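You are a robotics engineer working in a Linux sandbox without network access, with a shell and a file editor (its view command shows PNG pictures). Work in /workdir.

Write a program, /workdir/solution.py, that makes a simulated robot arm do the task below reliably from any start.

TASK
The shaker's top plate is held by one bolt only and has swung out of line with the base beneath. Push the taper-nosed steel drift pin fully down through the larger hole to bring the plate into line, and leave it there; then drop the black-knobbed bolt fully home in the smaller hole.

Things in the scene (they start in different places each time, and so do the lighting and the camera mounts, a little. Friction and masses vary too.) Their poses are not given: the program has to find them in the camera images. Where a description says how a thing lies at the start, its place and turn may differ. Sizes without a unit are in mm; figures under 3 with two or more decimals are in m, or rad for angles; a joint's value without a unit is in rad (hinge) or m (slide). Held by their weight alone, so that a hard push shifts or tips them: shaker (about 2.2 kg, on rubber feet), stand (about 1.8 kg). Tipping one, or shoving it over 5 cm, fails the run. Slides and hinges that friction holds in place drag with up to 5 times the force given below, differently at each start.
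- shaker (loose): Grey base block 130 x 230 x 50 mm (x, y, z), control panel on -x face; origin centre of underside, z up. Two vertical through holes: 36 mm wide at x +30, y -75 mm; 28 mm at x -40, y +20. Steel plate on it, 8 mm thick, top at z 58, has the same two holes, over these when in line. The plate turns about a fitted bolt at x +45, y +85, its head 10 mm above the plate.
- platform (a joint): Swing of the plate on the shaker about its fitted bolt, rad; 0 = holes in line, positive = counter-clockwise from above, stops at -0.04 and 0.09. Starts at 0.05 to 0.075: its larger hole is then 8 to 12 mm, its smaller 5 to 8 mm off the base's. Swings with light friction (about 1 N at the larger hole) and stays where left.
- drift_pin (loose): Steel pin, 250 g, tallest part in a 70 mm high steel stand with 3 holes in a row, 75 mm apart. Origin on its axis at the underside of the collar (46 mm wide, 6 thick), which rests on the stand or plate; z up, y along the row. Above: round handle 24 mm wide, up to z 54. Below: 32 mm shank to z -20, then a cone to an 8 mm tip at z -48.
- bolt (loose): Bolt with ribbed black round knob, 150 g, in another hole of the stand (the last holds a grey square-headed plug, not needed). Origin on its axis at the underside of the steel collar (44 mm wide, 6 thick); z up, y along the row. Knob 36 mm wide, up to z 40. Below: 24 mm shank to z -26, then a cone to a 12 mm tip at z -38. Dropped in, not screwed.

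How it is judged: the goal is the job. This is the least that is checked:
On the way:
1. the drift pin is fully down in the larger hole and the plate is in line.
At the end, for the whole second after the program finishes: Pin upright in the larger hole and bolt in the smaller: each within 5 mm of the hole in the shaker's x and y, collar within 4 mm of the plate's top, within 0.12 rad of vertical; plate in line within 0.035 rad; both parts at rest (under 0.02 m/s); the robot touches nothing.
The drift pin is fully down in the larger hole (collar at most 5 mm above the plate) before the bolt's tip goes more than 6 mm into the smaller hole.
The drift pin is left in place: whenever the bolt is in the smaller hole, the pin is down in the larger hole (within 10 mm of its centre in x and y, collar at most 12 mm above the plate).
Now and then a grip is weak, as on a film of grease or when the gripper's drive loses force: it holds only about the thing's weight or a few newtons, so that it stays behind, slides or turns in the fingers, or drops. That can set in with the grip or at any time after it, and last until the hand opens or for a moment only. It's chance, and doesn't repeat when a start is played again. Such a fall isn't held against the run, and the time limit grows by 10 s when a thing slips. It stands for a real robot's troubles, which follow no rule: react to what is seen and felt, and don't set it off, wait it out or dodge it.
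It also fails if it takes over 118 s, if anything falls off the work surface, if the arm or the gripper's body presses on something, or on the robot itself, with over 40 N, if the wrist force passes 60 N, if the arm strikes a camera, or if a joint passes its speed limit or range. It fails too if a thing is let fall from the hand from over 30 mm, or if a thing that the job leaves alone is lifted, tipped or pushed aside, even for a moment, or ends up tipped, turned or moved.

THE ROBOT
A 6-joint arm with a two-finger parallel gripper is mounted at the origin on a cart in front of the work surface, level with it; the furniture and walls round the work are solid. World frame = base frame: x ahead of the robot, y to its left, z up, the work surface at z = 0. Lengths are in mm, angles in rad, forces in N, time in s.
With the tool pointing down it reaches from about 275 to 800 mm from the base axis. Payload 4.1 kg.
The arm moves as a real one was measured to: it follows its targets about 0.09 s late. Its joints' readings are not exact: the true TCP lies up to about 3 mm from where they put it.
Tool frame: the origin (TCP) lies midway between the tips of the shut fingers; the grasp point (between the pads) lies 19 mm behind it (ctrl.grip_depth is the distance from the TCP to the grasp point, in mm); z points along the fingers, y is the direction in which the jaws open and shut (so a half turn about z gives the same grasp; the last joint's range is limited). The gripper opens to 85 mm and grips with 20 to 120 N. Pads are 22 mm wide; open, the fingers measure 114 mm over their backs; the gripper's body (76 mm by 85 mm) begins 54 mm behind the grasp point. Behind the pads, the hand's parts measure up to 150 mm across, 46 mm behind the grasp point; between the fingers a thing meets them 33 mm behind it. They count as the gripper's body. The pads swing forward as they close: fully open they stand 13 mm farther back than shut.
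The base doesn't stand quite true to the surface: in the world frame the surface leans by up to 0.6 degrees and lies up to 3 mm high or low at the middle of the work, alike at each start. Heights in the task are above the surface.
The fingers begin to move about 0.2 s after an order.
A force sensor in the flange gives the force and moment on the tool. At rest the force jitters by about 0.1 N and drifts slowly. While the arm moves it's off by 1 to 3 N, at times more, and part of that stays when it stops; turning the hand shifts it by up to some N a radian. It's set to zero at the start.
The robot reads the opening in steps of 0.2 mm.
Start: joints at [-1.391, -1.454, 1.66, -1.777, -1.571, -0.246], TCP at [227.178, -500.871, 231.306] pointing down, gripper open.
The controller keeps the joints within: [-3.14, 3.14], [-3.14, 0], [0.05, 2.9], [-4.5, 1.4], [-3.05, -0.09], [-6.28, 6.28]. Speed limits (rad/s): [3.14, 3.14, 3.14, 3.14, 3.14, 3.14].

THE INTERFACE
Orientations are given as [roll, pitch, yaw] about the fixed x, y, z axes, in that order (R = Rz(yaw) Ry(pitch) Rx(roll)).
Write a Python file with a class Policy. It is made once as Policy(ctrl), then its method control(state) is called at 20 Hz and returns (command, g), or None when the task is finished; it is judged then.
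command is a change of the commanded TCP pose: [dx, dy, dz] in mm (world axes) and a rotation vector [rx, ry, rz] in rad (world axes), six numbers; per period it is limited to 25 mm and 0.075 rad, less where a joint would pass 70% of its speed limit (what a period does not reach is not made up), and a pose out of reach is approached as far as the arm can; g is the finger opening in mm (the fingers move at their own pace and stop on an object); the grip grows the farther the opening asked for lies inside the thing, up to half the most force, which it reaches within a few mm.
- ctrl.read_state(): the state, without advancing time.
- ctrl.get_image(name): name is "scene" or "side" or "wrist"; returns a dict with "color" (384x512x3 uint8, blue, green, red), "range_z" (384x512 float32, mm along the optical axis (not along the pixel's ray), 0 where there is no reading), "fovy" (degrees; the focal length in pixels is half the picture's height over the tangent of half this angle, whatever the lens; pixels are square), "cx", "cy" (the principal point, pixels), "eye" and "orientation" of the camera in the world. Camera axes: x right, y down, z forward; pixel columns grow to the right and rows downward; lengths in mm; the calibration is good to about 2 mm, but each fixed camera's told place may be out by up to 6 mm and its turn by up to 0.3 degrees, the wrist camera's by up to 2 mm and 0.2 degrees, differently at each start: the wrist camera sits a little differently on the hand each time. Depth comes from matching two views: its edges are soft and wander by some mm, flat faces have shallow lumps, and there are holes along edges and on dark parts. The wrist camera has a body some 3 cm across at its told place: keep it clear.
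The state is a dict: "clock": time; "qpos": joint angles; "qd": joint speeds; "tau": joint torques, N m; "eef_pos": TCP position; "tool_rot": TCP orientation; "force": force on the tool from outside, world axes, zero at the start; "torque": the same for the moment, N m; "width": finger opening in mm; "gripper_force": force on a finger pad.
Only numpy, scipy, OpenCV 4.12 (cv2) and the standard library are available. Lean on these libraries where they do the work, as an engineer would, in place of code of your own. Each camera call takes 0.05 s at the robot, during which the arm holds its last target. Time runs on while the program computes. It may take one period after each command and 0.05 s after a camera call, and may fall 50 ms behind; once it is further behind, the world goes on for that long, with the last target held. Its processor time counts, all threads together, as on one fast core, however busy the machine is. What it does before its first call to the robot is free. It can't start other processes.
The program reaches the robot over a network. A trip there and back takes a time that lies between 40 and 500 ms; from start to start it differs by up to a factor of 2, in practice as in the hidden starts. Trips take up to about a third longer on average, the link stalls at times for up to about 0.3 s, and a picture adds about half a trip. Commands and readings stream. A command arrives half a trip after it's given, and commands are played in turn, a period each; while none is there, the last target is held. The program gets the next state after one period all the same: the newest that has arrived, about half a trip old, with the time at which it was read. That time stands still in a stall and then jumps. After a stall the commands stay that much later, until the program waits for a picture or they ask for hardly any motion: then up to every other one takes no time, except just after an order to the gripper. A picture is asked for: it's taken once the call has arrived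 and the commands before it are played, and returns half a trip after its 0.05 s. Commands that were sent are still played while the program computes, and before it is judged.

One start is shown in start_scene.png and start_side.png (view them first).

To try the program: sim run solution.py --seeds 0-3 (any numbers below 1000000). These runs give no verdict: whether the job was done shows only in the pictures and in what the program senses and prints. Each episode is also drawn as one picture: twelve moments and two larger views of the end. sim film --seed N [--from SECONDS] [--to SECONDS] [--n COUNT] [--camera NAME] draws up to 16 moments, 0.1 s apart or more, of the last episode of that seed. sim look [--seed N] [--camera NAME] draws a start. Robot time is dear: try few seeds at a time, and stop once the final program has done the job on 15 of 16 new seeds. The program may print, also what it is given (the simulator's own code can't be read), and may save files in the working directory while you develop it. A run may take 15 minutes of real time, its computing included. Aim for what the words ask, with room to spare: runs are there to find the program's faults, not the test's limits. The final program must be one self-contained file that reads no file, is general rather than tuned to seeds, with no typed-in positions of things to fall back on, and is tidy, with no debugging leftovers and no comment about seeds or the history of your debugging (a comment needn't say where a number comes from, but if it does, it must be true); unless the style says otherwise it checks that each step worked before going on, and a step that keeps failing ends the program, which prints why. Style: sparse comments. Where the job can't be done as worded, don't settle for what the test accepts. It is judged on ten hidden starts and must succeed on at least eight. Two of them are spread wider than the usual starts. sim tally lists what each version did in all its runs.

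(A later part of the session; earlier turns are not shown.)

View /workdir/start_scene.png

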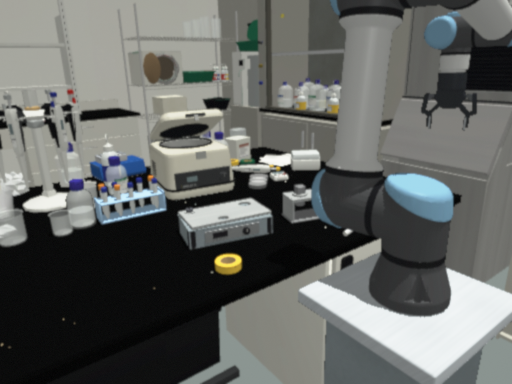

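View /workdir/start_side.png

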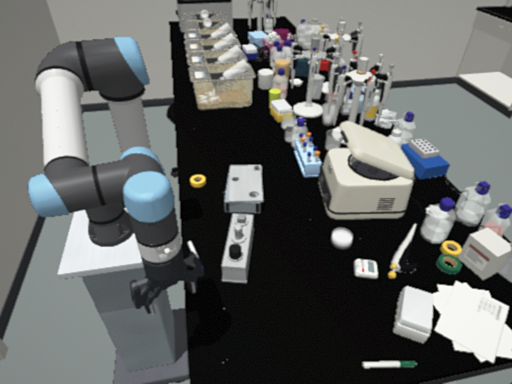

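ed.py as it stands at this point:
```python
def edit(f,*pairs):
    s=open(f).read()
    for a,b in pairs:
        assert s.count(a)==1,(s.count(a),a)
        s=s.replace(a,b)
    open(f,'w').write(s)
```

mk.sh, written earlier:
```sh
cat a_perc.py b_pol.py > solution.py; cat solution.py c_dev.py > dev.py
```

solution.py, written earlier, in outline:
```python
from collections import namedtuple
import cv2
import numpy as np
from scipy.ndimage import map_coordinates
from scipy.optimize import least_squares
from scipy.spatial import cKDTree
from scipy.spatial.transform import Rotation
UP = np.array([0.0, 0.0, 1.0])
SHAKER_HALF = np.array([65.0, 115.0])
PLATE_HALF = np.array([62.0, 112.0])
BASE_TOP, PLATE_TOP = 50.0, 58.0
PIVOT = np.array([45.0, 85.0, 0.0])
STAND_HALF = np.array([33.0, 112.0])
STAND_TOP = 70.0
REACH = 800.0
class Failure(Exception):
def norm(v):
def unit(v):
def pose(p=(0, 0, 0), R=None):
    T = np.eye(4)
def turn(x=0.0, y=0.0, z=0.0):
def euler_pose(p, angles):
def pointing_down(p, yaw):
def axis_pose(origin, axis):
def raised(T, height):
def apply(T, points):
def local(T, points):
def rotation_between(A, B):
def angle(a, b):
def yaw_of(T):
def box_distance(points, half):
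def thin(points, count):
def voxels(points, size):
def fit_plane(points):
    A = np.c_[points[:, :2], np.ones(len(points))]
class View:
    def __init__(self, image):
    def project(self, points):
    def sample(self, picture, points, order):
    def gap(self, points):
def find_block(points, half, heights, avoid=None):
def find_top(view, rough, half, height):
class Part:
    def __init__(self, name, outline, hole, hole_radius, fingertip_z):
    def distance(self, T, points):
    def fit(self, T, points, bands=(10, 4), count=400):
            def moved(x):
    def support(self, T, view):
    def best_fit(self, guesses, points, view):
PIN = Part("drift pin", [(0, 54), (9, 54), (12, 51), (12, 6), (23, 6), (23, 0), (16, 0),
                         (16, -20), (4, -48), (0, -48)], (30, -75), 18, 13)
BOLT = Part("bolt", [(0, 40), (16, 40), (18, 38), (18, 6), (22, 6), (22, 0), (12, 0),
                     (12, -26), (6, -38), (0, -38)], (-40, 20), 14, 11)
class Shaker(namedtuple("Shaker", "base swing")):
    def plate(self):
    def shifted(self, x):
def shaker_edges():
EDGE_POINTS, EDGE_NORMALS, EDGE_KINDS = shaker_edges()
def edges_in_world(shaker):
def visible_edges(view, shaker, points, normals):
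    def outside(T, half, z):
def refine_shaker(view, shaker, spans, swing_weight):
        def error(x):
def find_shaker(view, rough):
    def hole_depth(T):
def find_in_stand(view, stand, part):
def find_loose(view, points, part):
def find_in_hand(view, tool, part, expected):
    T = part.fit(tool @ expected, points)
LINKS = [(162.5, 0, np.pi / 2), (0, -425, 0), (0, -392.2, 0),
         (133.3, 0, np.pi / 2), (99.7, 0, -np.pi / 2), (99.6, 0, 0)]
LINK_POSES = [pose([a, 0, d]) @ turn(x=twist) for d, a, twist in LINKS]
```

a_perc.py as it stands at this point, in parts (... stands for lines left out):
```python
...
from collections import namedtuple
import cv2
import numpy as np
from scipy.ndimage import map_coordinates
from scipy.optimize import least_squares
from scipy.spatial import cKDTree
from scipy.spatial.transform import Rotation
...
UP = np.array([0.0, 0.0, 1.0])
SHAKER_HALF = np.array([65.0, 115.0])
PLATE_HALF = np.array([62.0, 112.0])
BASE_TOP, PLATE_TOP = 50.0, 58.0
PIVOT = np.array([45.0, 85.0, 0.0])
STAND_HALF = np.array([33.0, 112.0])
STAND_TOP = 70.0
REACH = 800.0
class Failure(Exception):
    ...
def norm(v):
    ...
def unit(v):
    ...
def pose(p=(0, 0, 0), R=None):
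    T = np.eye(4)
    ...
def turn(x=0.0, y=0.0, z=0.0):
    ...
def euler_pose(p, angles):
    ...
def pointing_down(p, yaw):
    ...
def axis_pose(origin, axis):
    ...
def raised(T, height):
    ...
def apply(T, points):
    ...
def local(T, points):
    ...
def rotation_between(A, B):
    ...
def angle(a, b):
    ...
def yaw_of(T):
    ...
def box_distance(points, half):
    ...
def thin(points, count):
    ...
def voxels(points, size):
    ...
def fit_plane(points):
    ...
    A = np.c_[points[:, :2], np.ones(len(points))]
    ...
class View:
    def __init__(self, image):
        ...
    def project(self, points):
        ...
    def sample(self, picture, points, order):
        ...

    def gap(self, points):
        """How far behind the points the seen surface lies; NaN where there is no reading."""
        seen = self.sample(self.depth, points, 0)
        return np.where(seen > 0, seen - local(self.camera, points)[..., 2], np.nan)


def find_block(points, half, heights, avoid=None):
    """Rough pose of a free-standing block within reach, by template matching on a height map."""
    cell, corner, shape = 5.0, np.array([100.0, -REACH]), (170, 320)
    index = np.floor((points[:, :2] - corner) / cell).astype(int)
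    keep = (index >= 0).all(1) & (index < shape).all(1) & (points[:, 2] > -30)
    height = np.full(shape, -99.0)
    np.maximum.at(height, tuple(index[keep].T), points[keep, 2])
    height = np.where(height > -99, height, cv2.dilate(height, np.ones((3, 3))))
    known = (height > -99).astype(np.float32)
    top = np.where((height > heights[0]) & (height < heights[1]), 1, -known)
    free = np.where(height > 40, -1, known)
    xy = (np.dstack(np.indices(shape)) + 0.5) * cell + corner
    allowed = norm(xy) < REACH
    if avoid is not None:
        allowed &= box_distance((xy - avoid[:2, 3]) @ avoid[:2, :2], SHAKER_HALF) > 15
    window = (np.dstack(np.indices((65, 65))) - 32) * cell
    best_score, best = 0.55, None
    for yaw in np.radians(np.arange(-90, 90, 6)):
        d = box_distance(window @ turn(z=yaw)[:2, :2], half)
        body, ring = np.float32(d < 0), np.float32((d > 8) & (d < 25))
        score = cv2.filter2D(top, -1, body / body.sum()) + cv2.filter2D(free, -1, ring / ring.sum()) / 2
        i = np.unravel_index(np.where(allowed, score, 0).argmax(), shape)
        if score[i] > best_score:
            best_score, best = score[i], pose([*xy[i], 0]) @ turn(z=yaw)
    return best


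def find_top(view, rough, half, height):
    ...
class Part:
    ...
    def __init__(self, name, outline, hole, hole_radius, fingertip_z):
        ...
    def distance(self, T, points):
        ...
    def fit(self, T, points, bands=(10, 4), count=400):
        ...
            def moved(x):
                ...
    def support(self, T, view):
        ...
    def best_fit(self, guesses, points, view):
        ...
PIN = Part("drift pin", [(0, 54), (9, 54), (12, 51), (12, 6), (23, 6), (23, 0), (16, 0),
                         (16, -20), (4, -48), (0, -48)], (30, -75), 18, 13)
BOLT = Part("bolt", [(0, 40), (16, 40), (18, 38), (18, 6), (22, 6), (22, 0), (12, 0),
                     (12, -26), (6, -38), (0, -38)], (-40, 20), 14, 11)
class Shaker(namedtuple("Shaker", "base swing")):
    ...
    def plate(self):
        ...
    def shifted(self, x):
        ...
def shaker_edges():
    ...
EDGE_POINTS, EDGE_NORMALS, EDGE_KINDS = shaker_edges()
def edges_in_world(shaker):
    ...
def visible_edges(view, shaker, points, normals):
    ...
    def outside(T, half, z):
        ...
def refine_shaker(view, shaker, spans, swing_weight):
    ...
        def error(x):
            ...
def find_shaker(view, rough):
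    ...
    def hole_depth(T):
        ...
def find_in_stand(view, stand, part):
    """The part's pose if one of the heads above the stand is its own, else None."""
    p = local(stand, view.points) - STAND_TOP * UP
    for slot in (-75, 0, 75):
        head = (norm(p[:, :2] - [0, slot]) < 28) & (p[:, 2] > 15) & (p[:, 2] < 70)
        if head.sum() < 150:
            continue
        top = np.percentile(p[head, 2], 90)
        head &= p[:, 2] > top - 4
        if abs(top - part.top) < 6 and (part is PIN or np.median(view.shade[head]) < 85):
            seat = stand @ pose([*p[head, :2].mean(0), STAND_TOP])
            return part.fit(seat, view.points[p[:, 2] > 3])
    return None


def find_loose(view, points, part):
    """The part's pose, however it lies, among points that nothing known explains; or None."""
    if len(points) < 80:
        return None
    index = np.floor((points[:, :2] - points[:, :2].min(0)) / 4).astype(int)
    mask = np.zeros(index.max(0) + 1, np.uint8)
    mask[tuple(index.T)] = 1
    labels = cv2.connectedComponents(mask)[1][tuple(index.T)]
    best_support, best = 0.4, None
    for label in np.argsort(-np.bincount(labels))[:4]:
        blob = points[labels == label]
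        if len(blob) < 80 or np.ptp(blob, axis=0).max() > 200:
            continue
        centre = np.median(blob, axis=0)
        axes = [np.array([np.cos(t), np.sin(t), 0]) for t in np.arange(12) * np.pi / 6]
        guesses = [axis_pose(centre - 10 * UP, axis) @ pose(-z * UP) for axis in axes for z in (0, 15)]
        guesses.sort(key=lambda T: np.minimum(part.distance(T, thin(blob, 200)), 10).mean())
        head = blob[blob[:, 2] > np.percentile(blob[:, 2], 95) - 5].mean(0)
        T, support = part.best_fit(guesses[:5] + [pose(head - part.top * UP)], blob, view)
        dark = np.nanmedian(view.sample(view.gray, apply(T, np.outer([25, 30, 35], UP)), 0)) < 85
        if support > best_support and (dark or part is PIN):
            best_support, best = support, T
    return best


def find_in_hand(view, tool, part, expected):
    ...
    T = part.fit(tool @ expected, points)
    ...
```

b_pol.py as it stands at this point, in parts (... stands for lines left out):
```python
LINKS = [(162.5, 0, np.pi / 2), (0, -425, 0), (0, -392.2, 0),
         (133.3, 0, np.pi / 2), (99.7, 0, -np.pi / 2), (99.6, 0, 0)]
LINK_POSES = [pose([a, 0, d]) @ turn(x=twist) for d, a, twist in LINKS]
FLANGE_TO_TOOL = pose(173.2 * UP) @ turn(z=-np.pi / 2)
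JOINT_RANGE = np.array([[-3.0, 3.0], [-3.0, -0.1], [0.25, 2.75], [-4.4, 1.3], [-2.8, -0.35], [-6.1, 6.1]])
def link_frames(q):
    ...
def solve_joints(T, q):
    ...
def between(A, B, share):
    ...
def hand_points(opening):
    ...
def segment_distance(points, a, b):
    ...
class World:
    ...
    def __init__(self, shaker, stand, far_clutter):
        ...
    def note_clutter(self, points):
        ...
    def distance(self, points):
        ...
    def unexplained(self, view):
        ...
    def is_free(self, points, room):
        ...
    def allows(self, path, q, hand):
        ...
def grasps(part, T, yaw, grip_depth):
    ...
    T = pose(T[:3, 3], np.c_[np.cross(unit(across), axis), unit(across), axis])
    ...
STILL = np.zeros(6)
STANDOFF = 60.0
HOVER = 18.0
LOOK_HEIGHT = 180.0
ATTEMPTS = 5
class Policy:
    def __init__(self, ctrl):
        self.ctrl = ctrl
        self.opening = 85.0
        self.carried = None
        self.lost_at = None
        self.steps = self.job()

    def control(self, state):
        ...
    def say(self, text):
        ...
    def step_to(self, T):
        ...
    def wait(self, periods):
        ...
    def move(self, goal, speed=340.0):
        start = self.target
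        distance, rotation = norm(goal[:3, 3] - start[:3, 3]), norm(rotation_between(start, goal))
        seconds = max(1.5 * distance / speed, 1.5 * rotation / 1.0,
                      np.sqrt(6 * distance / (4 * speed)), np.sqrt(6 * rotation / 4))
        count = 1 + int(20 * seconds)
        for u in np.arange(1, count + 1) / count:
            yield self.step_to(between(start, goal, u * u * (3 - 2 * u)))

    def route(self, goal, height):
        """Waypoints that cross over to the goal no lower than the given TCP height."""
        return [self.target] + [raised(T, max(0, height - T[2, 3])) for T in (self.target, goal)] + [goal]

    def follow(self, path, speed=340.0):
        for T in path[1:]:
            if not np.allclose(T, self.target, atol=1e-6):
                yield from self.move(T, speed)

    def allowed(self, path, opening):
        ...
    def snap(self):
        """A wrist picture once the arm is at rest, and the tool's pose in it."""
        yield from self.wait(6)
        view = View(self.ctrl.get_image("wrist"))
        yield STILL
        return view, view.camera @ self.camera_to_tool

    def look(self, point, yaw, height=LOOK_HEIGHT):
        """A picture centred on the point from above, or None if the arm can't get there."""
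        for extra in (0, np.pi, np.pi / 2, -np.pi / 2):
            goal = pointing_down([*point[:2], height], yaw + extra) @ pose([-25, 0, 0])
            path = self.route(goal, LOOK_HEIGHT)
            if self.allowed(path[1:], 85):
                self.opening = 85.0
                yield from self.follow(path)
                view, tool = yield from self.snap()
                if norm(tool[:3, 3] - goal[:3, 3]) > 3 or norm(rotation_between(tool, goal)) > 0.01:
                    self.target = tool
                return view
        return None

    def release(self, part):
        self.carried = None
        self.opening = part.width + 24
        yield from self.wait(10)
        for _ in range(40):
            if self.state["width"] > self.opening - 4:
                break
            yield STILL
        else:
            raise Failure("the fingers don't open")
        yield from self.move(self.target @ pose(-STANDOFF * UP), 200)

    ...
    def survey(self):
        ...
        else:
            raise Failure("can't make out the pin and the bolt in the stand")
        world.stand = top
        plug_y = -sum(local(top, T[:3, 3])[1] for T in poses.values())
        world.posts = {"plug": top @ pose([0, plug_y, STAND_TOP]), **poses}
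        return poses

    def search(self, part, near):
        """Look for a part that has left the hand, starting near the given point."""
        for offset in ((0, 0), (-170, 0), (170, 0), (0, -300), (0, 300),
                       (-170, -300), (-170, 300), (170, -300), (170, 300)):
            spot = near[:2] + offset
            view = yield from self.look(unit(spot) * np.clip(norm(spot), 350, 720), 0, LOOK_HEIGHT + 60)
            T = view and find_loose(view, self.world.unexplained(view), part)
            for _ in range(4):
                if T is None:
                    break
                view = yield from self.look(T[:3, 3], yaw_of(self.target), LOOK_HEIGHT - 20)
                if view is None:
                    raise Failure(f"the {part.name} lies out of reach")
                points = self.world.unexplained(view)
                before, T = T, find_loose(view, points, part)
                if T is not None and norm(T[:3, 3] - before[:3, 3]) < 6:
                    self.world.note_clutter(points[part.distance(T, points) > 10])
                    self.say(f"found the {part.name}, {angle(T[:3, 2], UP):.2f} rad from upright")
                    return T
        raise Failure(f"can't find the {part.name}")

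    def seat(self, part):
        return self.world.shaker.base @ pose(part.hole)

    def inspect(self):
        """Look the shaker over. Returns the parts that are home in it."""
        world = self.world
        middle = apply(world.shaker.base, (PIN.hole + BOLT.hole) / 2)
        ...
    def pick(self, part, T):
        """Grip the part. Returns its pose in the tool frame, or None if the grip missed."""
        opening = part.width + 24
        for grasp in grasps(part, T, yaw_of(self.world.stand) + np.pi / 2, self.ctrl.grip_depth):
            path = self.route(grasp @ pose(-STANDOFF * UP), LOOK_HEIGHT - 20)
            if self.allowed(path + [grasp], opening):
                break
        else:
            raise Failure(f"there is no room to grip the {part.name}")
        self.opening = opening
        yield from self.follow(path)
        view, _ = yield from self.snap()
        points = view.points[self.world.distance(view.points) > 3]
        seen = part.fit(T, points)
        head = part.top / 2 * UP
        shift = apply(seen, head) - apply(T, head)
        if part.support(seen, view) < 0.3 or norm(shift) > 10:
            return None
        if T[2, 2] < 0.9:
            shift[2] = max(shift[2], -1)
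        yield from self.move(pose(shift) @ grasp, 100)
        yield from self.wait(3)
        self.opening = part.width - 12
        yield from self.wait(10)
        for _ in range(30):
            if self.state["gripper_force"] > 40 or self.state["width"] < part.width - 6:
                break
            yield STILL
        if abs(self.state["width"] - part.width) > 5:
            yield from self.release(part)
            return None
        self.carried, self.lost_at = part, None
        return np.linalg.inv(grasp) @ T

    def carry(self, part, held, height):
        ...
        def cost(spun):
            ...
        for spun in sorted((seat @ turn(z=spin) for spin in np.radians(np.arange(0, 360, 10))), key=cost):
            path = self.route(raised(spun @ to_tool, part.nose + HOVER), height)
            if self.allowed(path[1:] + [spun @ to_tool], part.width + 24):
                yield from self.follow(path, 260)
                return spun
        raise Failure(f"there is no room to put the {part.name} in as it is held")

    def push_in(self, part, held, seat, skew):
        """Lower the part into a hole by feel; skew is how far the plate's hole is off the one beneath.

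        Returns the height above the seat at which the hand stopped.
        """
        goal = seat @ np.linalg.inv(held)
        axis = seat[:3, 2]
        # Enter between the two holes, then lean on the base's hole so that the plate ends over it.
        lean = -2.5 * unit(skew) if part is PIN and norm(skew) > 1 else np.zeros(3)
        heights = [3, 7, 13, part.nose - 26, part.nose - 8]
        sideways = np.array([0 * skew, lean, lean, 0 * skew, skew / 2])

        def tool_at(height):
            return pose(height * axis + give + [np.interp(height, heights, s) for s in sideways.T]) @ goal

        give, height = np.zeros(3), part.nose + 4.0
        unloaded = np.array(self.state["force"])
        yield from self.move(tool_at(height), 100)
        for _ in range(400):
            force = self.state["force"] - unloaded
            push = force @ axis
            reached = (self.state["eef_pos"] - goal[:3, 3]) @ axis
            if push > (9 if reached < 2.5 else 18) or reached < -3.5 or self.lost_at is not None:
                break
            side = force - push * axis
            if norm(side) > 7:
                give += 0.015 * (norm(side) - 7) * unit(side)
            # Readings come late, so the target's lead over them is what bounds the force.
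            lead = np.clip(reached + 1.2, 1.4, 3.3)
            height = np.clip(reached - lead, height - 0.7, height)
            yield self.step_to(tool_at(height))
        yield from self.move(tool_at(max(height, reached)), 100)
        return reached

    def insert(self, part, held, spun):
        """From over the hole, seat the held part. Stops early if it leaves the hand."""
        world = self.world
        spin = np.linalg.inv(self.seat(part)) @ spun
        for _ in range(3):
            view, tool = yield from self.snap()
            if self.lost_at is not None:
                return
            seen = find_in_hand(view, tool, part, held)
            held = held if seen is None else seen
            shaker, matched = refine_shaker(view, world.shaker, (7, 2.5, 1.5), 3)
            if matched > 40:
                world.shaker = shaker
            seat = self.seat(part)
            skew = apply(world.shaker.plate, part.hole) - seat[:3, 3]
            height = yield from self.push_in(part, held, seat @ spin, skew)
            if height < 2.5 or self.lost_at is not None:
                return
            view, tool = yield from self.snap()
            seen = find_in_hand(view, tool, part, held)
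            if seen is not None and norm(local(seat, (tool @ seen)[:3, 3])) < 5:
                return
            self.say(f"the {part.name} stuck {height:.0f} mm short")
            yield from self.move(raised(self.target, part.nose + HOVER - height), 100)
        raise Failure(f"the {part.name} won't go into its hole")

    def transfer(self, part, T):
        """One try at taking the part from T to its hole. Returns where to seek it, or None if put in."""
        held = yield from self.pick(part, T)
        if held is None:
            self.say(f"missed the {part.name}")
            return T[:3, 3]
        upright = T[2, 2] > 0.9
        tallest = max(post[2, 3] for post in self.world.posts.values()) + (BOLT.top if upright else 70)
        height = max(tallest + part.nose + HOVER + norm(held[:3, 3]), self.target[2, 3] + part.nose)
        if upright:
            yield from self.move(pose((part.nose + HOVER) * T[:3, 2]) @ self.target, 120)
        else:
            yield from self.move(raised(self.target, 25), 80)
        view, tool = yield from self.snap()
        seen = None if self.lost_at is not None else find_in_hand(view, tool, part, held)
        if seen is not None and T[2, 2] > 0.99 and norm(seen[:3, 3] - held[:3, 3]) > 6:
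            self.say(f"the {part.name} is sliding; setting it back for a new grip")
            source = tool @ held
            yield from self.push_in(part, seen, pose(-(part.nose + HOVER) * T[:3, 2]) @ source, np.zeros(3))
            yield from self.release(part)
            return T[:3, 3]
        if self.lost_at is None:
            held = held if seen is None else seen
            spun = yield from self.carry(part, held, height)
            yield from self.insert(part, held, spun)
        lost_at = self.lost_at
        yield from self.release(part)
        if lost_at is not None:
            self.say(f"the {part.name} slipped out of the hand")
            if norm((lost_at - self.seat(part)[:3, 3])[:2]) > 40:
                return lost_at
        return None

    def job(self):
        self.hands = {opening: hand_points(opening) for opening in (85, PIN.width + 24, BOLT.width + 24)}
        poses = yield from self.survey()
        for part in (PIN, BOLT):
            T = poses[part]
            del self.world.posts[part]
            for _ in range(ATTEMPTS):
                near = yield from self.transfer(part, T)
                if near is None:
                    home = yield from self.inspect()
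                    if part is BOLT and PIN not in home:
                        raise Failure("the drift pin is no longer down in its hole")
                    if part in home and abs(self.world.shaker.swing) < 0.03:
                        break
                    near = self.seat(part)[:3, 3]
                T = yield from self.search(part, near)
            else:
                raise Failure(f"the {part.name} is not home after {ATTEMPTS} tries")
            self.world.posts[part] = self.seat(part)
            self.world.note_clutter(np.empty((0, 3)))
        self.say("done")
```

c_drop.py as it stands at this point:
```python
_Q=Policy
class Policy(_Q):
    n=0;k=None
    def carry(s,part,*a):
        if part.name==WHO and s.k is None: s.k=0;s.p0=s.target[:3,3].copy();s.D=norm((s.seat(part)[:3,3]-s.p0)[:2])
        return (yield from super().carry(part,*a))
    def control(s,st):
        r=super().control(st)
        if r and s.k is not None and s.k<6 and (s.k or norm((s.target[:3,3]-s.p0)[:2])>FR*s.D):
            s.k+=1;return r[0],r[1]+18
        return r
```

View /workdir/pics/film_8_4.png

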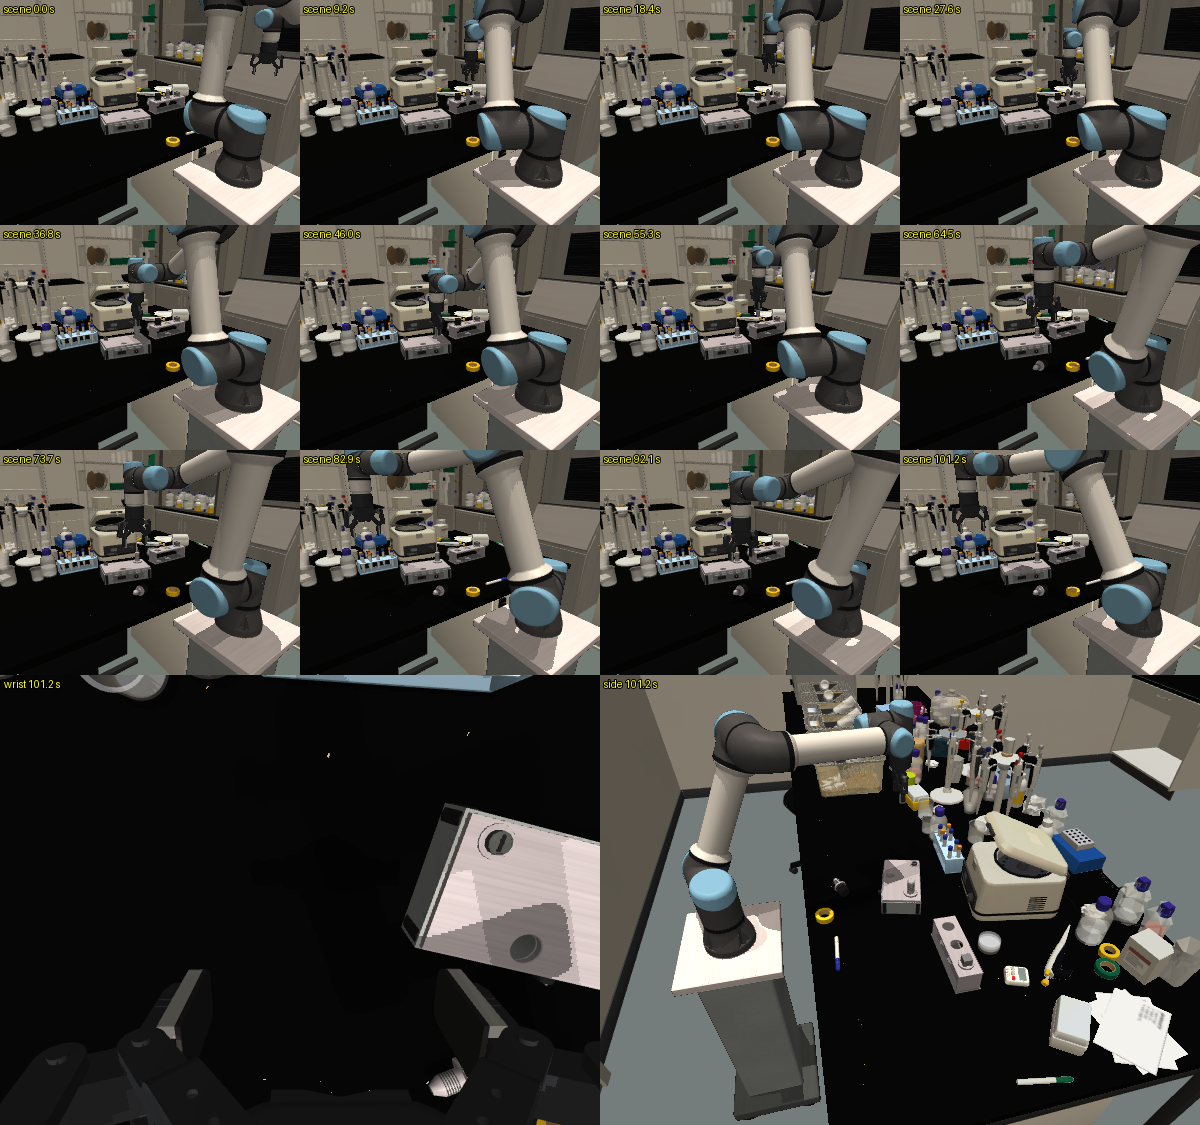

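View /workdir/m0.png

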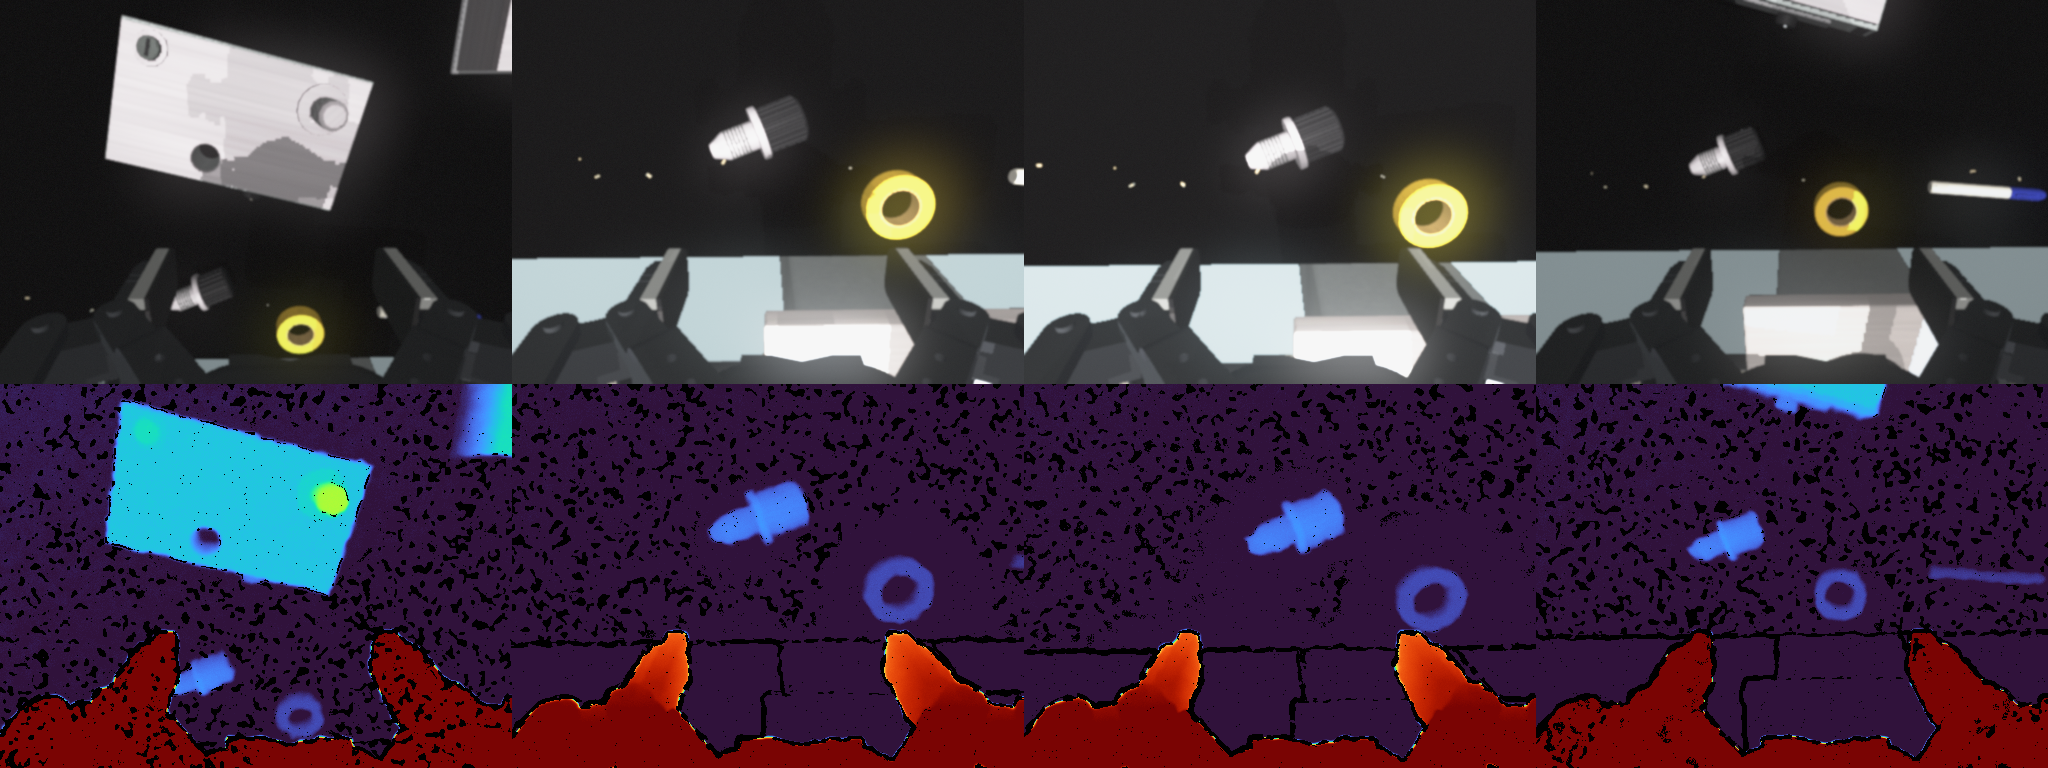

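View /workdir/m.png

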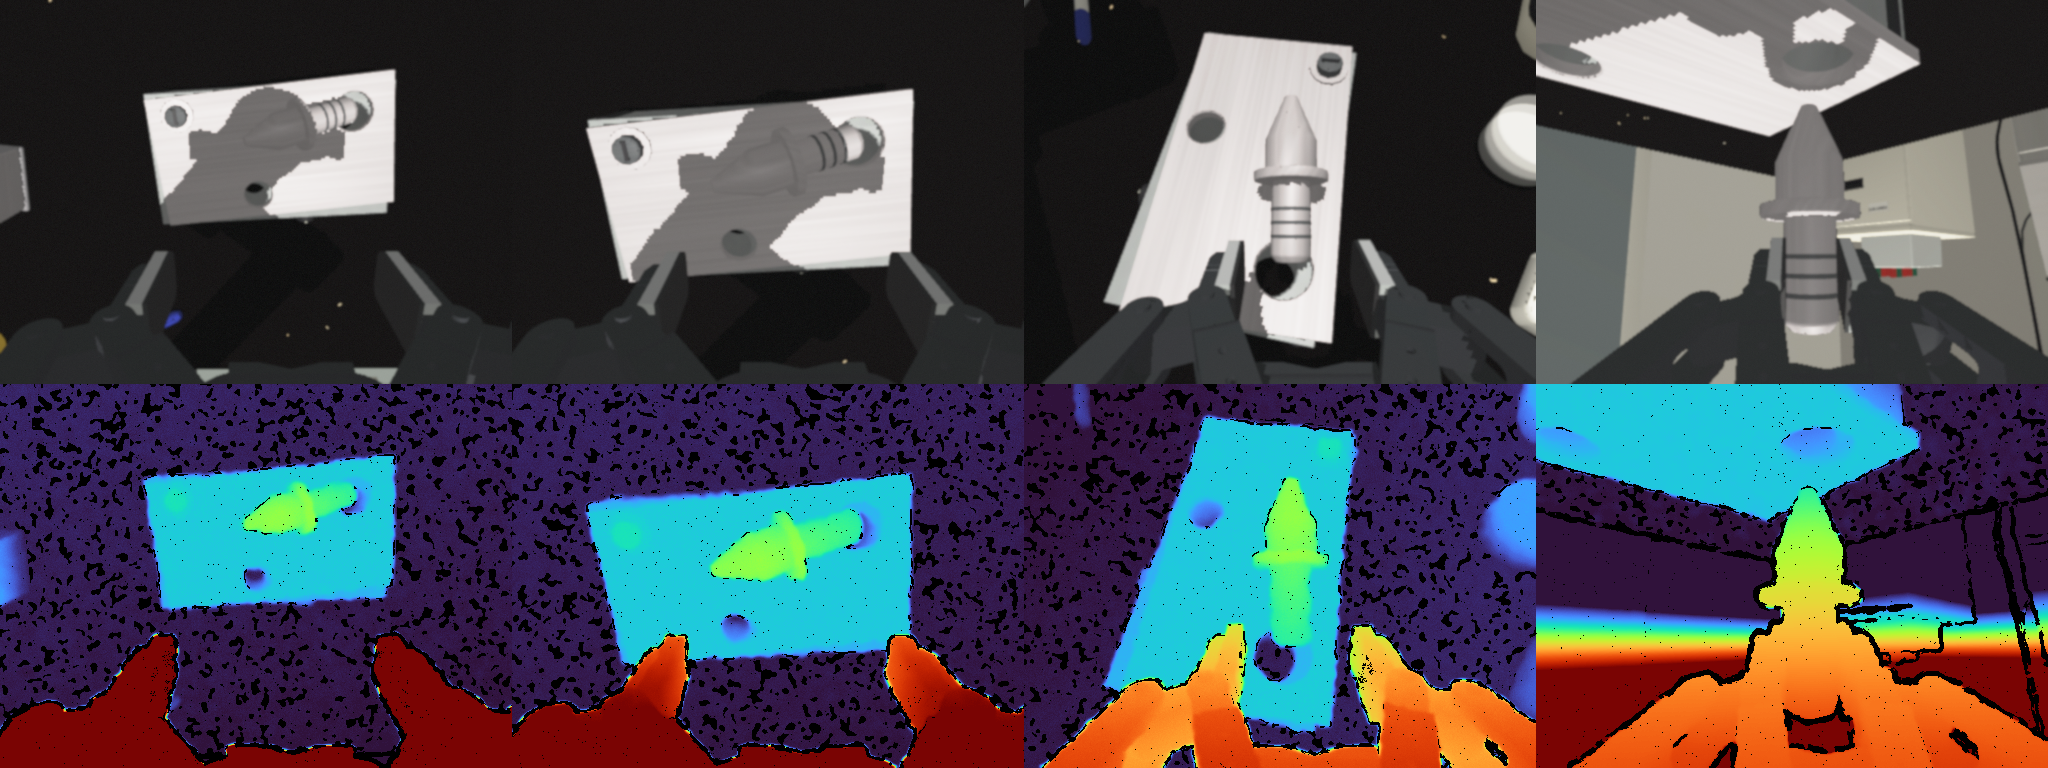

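```bash
cd /workdir; cat > t5.py <<'E'
from solution import *
import pickle,time
np.set_printoptions(precision=2,suppress=True)
L=pickle.load(open('d/r7.pk','rb'))
of=Part.best_fit
def bf(s,g,p,v):
    for T in g:
        F=s.fit(T,p,(16,6),120);print('    ',T[:3,2],'->',F[:3,3],F[:3,2],round(s.support(F,v),2))
    r=of(s,g,p,v);print('  best',len(p),r[0][:3,3],r[0][:3,2],r[1],v.sample(v.gray, apply(r[0], np.outer([25, 30, 35], UP)), 0));return r
Part.best_fit=bf
for i in(16,17,18):
    v=View(L[i][1]);p=v.off_edges;p=p[(p[:,2]>5)&(p[:,2]<50)&(p[:,0]<450)&(p[:,0]>260)&(p[:,1]>150)]
    print(i);T=find_loose(v,p,BOLT)
E
python3 t5.py
```

```text
16
     [ 0.5  -0.87  0.  ] -> [360.99 167.47  21.37] [ 0.37 -0.92 -0.13] 0.76
     [-0. -1.  0.] -> [360.99 167.47  21.37] [ 0.37 -0.92 -0.13] 0.73
     [-0.87  0.5   0.  ] -> [357.95 176.07  20.79] [-0.45  0.85 -0.25] -0.5
     [0.87 0.5  0.  ] -> [365.49 174.76  25.18] [0.76 0.44 0.48] -1.17
     [-1.  0.  0.] -> [365.32 166.93  23.44] [-0.97 -0.01 -0.24] -0.7
     [0. 0. 1.] -> [363.88 164.39  -3.63] [-0.03  0.13  0.99] 0.08
  best 1777 [361.27 167.22  21.34] [ 0.36 -0.92 -0.13] 0.7626262626262627 [84. 80. 79.]
17
     [ 0.5  -0.87  0.  ] -> [361.38 167.06  21.35] [ 0.36 -0.92 -0.13] 0.82
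     [-0. -1.  0.] -> [361.38 167.06  21.35] [ 0.36 -0.92 -0.13] 0.74
     [-0. -1.  0.] -> [361.38 167.06  21.35] [ 0.36 -0.92 -0.13] 0.74
     [ 0.5  -0.87  0.  ] -> [361.38 167.06  21.35] [ 0.36 -0.92 -0.13] 0.82
     [0. 1. 0.] -> [365.71 154.72  15.63] [-0.36  0.93  0.05] -0.16
     [0. 0. 1.] -> [359.22 161.23  -2.91] [0.09 0.26 0.96] 0.11
  best 1834 [361.49 166.44  21.27] [ 0.36 -0.92 -0.14] 0.8062827225130891 [96. 92. 89.]
18
     [-0. -1.  0.] -> [360.56 167.27  21.8 ] [ 0.36 -0.93 -0.12] 0.59
     [ 0.5  -0.87  0.  ] -> [360.52 167.32  21.84] [ 0.35 -0.93 -0.12] 0.64
     [-0. -1.  0.] -> [360.51 167.32  21.84] [ 0.35 -0.93 -0.12] 0.62
     [0.87 0.5  0.  ] -> [357.51 165.48  24.87] [ 0.83  0.45 -0.32] -0.85
     [-1.  0.  0.] -> [363.79 167.48  25.59] [-0.96  0.03 -0.29] -0.64
     [0. 0. 1.] -> [363.36 163.52  -2.61] [-0.07  0.16  0.99] 0.1
  best 970 [360.37 167.36  21.88] [ 0.34 -0.94 -0.11] 0.65 [55. 58. 56.]
```

```bash
cd /workdir; python3 - <<'E'
from ed import edit
edit('a_perc.py',
("""        dark = np.nanmedian(view.sample(view.gray, apply(T, np.outer([25, 30, 35], UP)), 0)) < 85
        if support > best_support and (dark or part is PIN):""","""        if support > best_support and apply(T, part.surface)[:, 2].min() > -9:"""),
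("""    for slot in (-75, 0, 75):""","""    steel = np.percentile(view.shade[np.abs(p[:, 2]) < 3], 80)
    for slot in (-75, 0, 75):"""),
("np.median(view.shade[head]) < 85","np.median(view.shade[head]) < steel / 2"),
("def find_block(","""def well_framed(view, point):
    u, v = view.project(point)
    return 90 < u < 420 and 55 < v < 215


def find_block("""))
s=open('b_pol.py').read()
a=s.index("    def pick(");b=s.index("    def push_in(")
s=s[:a]+'''    def plan_grip(self, part, T):
        """Waypoints to a grip from which the part can also be put in, or None."""
        opening = part.width + 24
        for grasp in grasps(part, T, yaw_of(self.world.stand) + np.pi / 2, self.ctrl.grip_depth):
            path = self.route(self.target, grasp @ pose(-STANDOFF * UP), LOOK_HEIGHT - 20) + [grasp]
            if (self.allowed(path, opening)
                    and self.plan_carry(part, np.linalg.inv(grasp) @ T, raised(grasp, 40), path)):
                return path
        return None

    def plan_carry(self, part, held, start, lead_in=()):
        """Waypoints that end with the held part home in its hole, or None."""
        seat, to_tool = self.seat(part), np.linalg.inv(held)
        wanted = pointing_down(0, yaw_of(seat) + np.pi / 2)
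        tallest = max(post[2, 3] for post in self.world.posts.values()) + PIN.top
        height = tallest + part.nose + norm(held[:3, 3]) + (8 if held[2, 2] < -0.9 else 25)

        def cost(tool):
            # The pin pushes the plate along the shaker's x, so the pads should face that way.
            sideways = abs(tool[:3, 1] @ seat[:3, 1]) if part is PIN else 0
            return (sideways + 0.3 * norm(rotation_between(start, tool))
                    + 0.2 * norm(rotation_between(wanted, tool)))

        goals = [seat @ turn(z=spin) @ to_tool for spin in np.radians(np.arange(0, 360, 10))]
        for goal in sorted(goals, key=cost):
            path = self.route(start, raised(goal, part.nose + HOVER), height) + [goal]
            if self.allowed([*lead_in[:-1], *path[1:]], part.width + 24):
                return path
        return None

    def pick(self, part, T):
        """Grip the part. Returns its pose in the tool frame, or None if it isn't there or isn't caught."""
        path = self.plan_grip(part, T)
        if path is None:
            raise Failure(f"there is no room to grip the {part.name}")
        self.opening = part.width + 24
        yield from self.follow(path[:-1])
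        view, _ = yield from self.snap()
        seen = part.fit(T, view.points[self.world.distance(view.points) > 3])
        head = part.top / 2 * UP
        shift = apply(seen, head) - apply(T, head)
        if part.support(seen, view) < 0.3 or norm(shift) > 9 or angle(seen[:3, 2], T[:3, 2]) > 0.15:
            return None
        if T[2, 2] < 0.9:
            shift[2] = max(shift[2], -1)
        yield from self.move(pose(shift) @ path[-1], 100)
        return (yield from self.grip(part)) and np.linalg.inv(path[-1]) @ T

    def grip(self, part):
        self.opening = part.width - 12
        yield from self.wait(10)
        for _ in range(24):
            if self.state["gripper_force"] > 40 or self.state["width"] < part.width - 6:
                break
            yield STILL
        if abs(self.state["width"] - part.width) > 5:
            yield from self.release(part)
            return None
        self.carried, self.lost_at = part, None
        return True

'''+s[b:]
a=s.index("    def transfer(");
s=s[:a]+'''    def lift(self, part, T, held):
        """Lift the gripped part clear. Returns its pose in the hand, or None if it was left behind."""
        source, in_hole = self.target @ held, T[2, 2] > 0.9
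        if in_hole:
            yield from self.move(pose((part.nose + HOVER) * T[:3, 2]) @ self.target, 120)
        else:
            yield from self.move(raised(self.target, 25), 80)
        view, tool = yield from self.snap()
        if self.lost_at is not None:
            return None
        seen = find_in_hand(view, tool, part, held)
        seen = held if seen is None else seen
        if T[2, 2] > 0.99 and (norm(seen[:3, 3] - held[:3, 3]) > 7 or self.state["gripper_force"] < 25):
            yield from self.push_in(part, seen, source, np.zeros(3), 12)
            return None
        return seen

    def transfer(self, part, T):
        """One try at taking the part from T to its hole. Returns its new pose, or None once it is home."""
        world = self.world
        held = yield from self.pick(part, T)
        if held is None:
            self.say(f"the {part.name} is not where it was")
            return (yield from self.search(part, T[:3, 3]))
        held = yield from self.lift(part, T, held)
        if held is None:
            self.say(f"the grip on the {part.name} is too weak to lift it")
            yield from self.release(part)
            return T if T[2, 2] > 0.99 else (yield from self.search(part, T[:3, 3]))
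        path = self.plan_carry(part, held, self.target)
        if path is None:
            raise Failure(f"there is no room to put the {part.name} in as it is held")
        yield from self.follow(path[:-1], 260)
        yield from self.insert(part, held, path[-1] @ held)
        seat = self.seat(part)[:3, 3]
        near = seat if self.lost_at is None else self.lost_at
        if self.lost_at is not None:
            self.say(f"the {part.name} slipped out of the hand")
        yield from self.release(part)
        if norm((near - seat)[:2]) < 40:
            home = yield from self.inspect()
            if part is BOLT and PIN not in home:
                raise Failure("the drift pin is no longer down in its hole")
            if part in home and abs(world.shaker.swing) < 0.03:
                return None
        return (yield from self.search(part, near))

    def job(self):
        poses = yield from self.survey()
        for part in (PIN, BOLT):
            T = poses[part]
            del self.world.posts[part]
            for _ in range(ATTEMPTS):
                T = yield from self.transfer(part, T)
                if T is None:
                    break
            else:
                raise Failure(f"the {part.name} is not home after {ATTEMPTS} tries")
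            self.world.posts[part] = self.seat(part)
            self.world.note_clutter(np.empty((0, 3)))
        self.say("done")
'''
a=s.index("    def search(");b=s.index("    def seat(")
s=s[:a]+'''    def search(self, part, near):
        """Look for a part that has left the hand, starting near the given point."""
        yaw = yaw_of(self.target)
        for offset in ((0, 0), (-190, 0), (190, 0), (0, -320), (0, 320),
                       (-190, -320), (190, -320), (190, 320), (-190, 320)):
            spot = near[:2] + turn(z=yaw)[:2, :2] @ offset
            spot = unit(spot) * np.clip(norm(spot), 350, 720)
            for height in (LOOK_HEIGHT + 50, LOOK_HEIGHT, LOOK_HEIGHT):
                view = yield from self.look(spot, yaw, height)
                if view is None:
                    break
                points = self.world.unexplained(view)
                T = find_loose(view, points, part)
                if T is None:
                    break
                if well_framed(view, T[:3, 3]):
                    self.world.note_clutter(points[part.distance(T, points) > 10])
                    self.say(f"found the {part.name}, {angle(T[:3, 2], UP):.2f} rad from upright")
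                    return T
                spot = T[:2, 3]
        raise Failure(f"can't find the {part.name}")

'''+s[b:]
open('b_pol.py','w').write(s)
edit('b_pol.py',
("""    def route(self, goal, height):""","""    @staticmethod
    def route(start, goal, height):"""),
("return [self.target] + [raised(T, max(0, height - T[2, 3])) for T in (self.target, goal)] + [goal]","return [start] + [raised(T, max(0, height - T[2, 3])) for T in (start, goal)] + [goal]"),
("self.route(goal, LOOK_HEIGHT)","self.route(self.target, goal, LOOK_HEIGHT)"),
("""        for T in path[1:]:
            if not np.allclose""","""        for T in path[1:]:
            if self.carried and self.lost_at is not None:
                return
            if not np.allclose"""),
("1.5 * rotation / 1.0","1.5 * rotation / 1.2"),
("""        return view, view.camera @ self.camera_to_tool
""","""        tool = view.camera @ self.camera_to_tool
        if norm(tool[:3, 3] - self.target[:3, 3]) > 3 or norm(rotation_between(tool, self.target)) > 0.015:
            yield from self.wait(15)
            self.target = euler_pose(self.state["eef_pos"], self.state["tool_rot"])
        return view, tool
"""),
("""                view, tool = yield from self.snap()
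                if norm(tool[:3, 3] - goal[:3, 3]) > 3 or norm(rotation_between(tool, goal)) > 0.01:
                    self.target = tool
""","""                view, _ = yield from self.snap()
"""),
("""        yield from self.move(self.target @ pose(-STANDOFF * UP), 200)
""","""        if self.target[2, 2] > -0.99:
            yield from self.move(self.target @ pose(-STANDOFF * UP), 200)
"""),
("""        self.steps = self.job()""","""        self.hands = {opening: hand_points(opening) for opening in (85, PIN.width + 24, BOLT.width + 24)}
        self.steps = self.job()"""),
("def push_in(self, part, held, seat, skew):","def push_in(self, part, held, seat, skew, height):"),
("""Lower the part into a hole by feel; skew is how far the plate's hole is off the one beneath.

        Returns the height above the seat at which the hand stopped.""","""Lower the part into a hole, by feel from the given height. Returns the height it stopped at.

        skew is the offset of the plate's hole from the one beneath it."""),
("give, height = np.zeros(3), part.nose + 4.0","give = np.zeros(3)"),
("seat @ spin, skew)","seat @ spin, skew, part.nose + 4)"),
("""            view, tool = yield from self.snap()
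            if self.lost_at is not None:
                return
            seen = find_in_hand(view, tool, part, held)
            held""","""            if self.lost_at is None:
                view, tool = yield from self.snap()
            if self.lost_at is not None:
                return
            seen = find_in_hand(view, tool, part, held)
            held"""),
)
edit('c_drop.py',("""    def carry(s,part,*a):
        if part.name==WHO and s.k is None:""","""    def lift(s,part,*a):
        r=yield from super().lift(part,*a)
        if r is not None and part.name==WHO and s.k is None:"""),("        return (yield from super().carry(part,*a))","        return r"))
E
sh mk.sh; cat > t6.py <<'E'
from solution import *
import pickle,time,sys
np.set_printoptions(precision=2,suppress=True)
class C: grip_depth=18.7
def build(f):
    L=pickle.load(open(f,'rb'));pts=View(L[1][1]).points
    base=find_block(pts,SHAKER_HALF,(46,72));stand=find_block(pts,STAND_HALF,(60,135),base)
    far = pts[(norm(pts[:, :2]) > 700) & (norm(pts) < 1200) & (pts[:, 2] > 25)]
    for T, half in ((base, SHAKER_HALF), (stand, STAND_HALF)): far = far[box_distance(local(T, far)[:, :2], half) > 40]
    v=View(L[3][1]);top=find_top(v,stand,STAND_HALF,STAND_TOP)
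    P=Policy(C);P.world=World(find_shaker(View(L[2][1]),base),top,voxels(far,8));ps={p:find_in_stand(v,top,p) for p in(PIN,BOLT)}
    plug=top@pose([0,-sum(local(top,T[:3,3])[1] for T in ps.values()),70]);P.q0=L[3][2]['qpos']
    return P,ps,plug
if __name__=='__main__':
  rng=np.random.default_rng(0)
  for f in sys.argv[1:]:
    P,ps,plug=build(f);W=P.world
    for part,dz in((PIN,-.25),(BOLT,-.13)):
        W.posts={'plug':plug,'o':ps[BOLT] if part is PIN else P.seat(PIN)};n=0;ts=[];bad=[]
        while n<20:
            u=rng.random();c=ps[part][:3,3]*u+(1-u)*P.seat(part)[:3,3]+rng.normal(0,80,3);t=rng.random()*6.28
            onp=box_distance(local(W.shaker.plate,c)[:2],PLATE_HALF)<-10
            c[2]=0;c[2]=-local(W.shaker.base,c)[2]+22.5+58*onp
            T=axis_pose(c,unit(np.array([np.cos(t),np.sin(t),dz])))
            if W.distance(apply(T,part.surface)).min()<-2.5 or not 300<c[0]<740: continue
            n+=1;P.target=pointing_down([*(unit(c[:2])*min(norm(c[:2]),720)),230],1.57);P.state={'qpos':solve_joints(P.target,P.q0)}
            t0=time.time();r=P.plan_grip(part,T);ts.append(time.time()-t0)
            if r is None: bad.append((c.round(),round(t,1),round(float(W.distance(apply(T,np.array([[0,0,40]]))+[0,0,15])[0]))))
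        print(f,part.name,len(bad),np.sort(ts)[[5,10,15,-3,-1]]);[print('    ',b) for b in bad]
E
OMP_NUM_THREADS=1 python3 t6.py d/r4.pk d/r5.pk d/r7.pk
```

```text
d/r4.pk drift pin 13 [0.17 0.24 0.27 0.37 0.47]
     (array([655.,  13.,  25.]), 5.9, 28)
     (array([430.,  91.,  23.]), 2.7, 25)
     (array([567.,  99.,  24.]), 3.9, 28)
     (array([435.,  73.,  23.]), 2.2, 26)
     (array([665.,  99.,  25.]), 5.2, 28)
     (array([652., 101.,  25.]), 0.7, 27)
     (array([575.,  86.,  24.]), 3.1, 28)
     (array([645., -50.,  24.]), 2.9, 28)
     (array([429.,  31.,  23.]), 4.6, 28)
     (array([687., -89.,  24.]), 6.2, 27)
     (array([575.,   9.,  24.]), 5.2, 28)
     (array([393.,  83.,  23.]), 1.7, 15)
     (array([584., 138.,  25.]), 1.6, 28)
d/r4.pk bolt 12 [0.17 0.18 0.25 0.35 0.58]
     (array([388.,  24.,  22.]), 2.6, 32)
     (array([572., 122.,  25.]), 5.7, 32)
     (array([538., 139.,  24.]), 4.4, 33)
     (array([ 508., -126.,   22.]), 2.4, 32)
     (array([587., 187.,  25.]), 2.2, 32)
     (array([587.,  63.,  24.]), 5.1, 32)
     (array([530.,  61.,  24.]), 5.4, 32)
     (array([597.,  67.,  24.]), 3.0, 33)
     (array([490.,  47.,  23.]), 0.5, 32)
     (array([667., 243.,  26.]), 1.0, 32)
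     (array([413., -18.,  22.]), 5.1, 32)
     (array([395.,  56.,  23.]), 0.5, 32)
d/r5.pk drift pin 9 [0.12 0.18 0.27 0.32 0.7 ]
     (array([ 701., -146.,   27.]), 4.8, 28)
     (array([ 358., -132.,   24.]), 3.0, 28)
     (array([ 642., -296.,   26.]), 5.9, 28)
     (array([523., -47.,  25.]), 0.3, 27)
     (array([ 668., -394.,   26.]), 5.6, 28)
     (array([ 623., -311.,   26.]), 4.5, 28)
     (array([ 640., -372.,   26.]), 4.7, 28)
     (array([ 545., -170.,   25.]), 3.3, 28)
     (array([642., -94.,  26.]), 1.0, 28)
d/r5.pk bolt 6 [0.12 0.18 0.21 0.35 0.52]
     (array([727.,  80.,  28.]), 4.0, 33)
     (array([ 500., -399.,   83.]), 1.1, 22)
     (array([564., -89.,  26.]), 1.4, 32)
     (array([ 667., -109.,   27.]), 1.0, 32)
     (array([ 312., -265.,   23.]), 2.2, 33)
     (array([719.,  50.,  27.]), 1.6, 32)
d/r7.pk drift pin 11 [0.16 0.19 0.24 0.26 0.31]
     (array([ 588., -241.,   22.]), 1.8, 28)
     (array([736., -95.,  24.]), 5.0, 28)
     (array([617., -33.,  23.]), 5.8, 28)
     (array([ 530., -162.,   22.]), 0.0, 27)
     (array([ 401., -109.,   21.]), 2.9, 28)
     (array([732.,   2.,  24.]), 0.1, 27)
     (array([558.,  67.,  81.]), 6.0, 28)
     (array([644., -28.,  24.]), 1.4, 28)
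     (array([682.,  76.,  24.]), 4.6, 28)
     (array([ 568., -118.,   22.]), 4.5, 28)
     (array([719., -41.,  24.]), 1.3, 28)
d/r7.pk bolt 13 [0.26 0.27 0.31 0.32 0.78]
     (array([690., -79.,  24.]), 1.1, 32)
     (array([652., -49.,  24.]), 1.3, 32)
     (array([424., 202.,  23.]), 5.3, 32)
     (array([511.,  38.,  81.]), 5.3, 32)
     (array([435.,  59.,  22.]), 4.6, 33)
     (array([729., -65.,  24.]), 5.8, 32)
     (array([665., -23.,  24.]), 6.3, 32)
     (array([541.,  74.,  81.]), 4.1, 33)
     (array([652., -28.,  24.]), 4.0, 33)
     (array([641.,  39.,  24.]), 1.1, 29)
     (array([489., -37.,  22.]), 0.3, 32)
     (array([554., 104.,  81.]), 5.6, 21)
     (array([731., -41.,  24.]), 0.5, 32)
```

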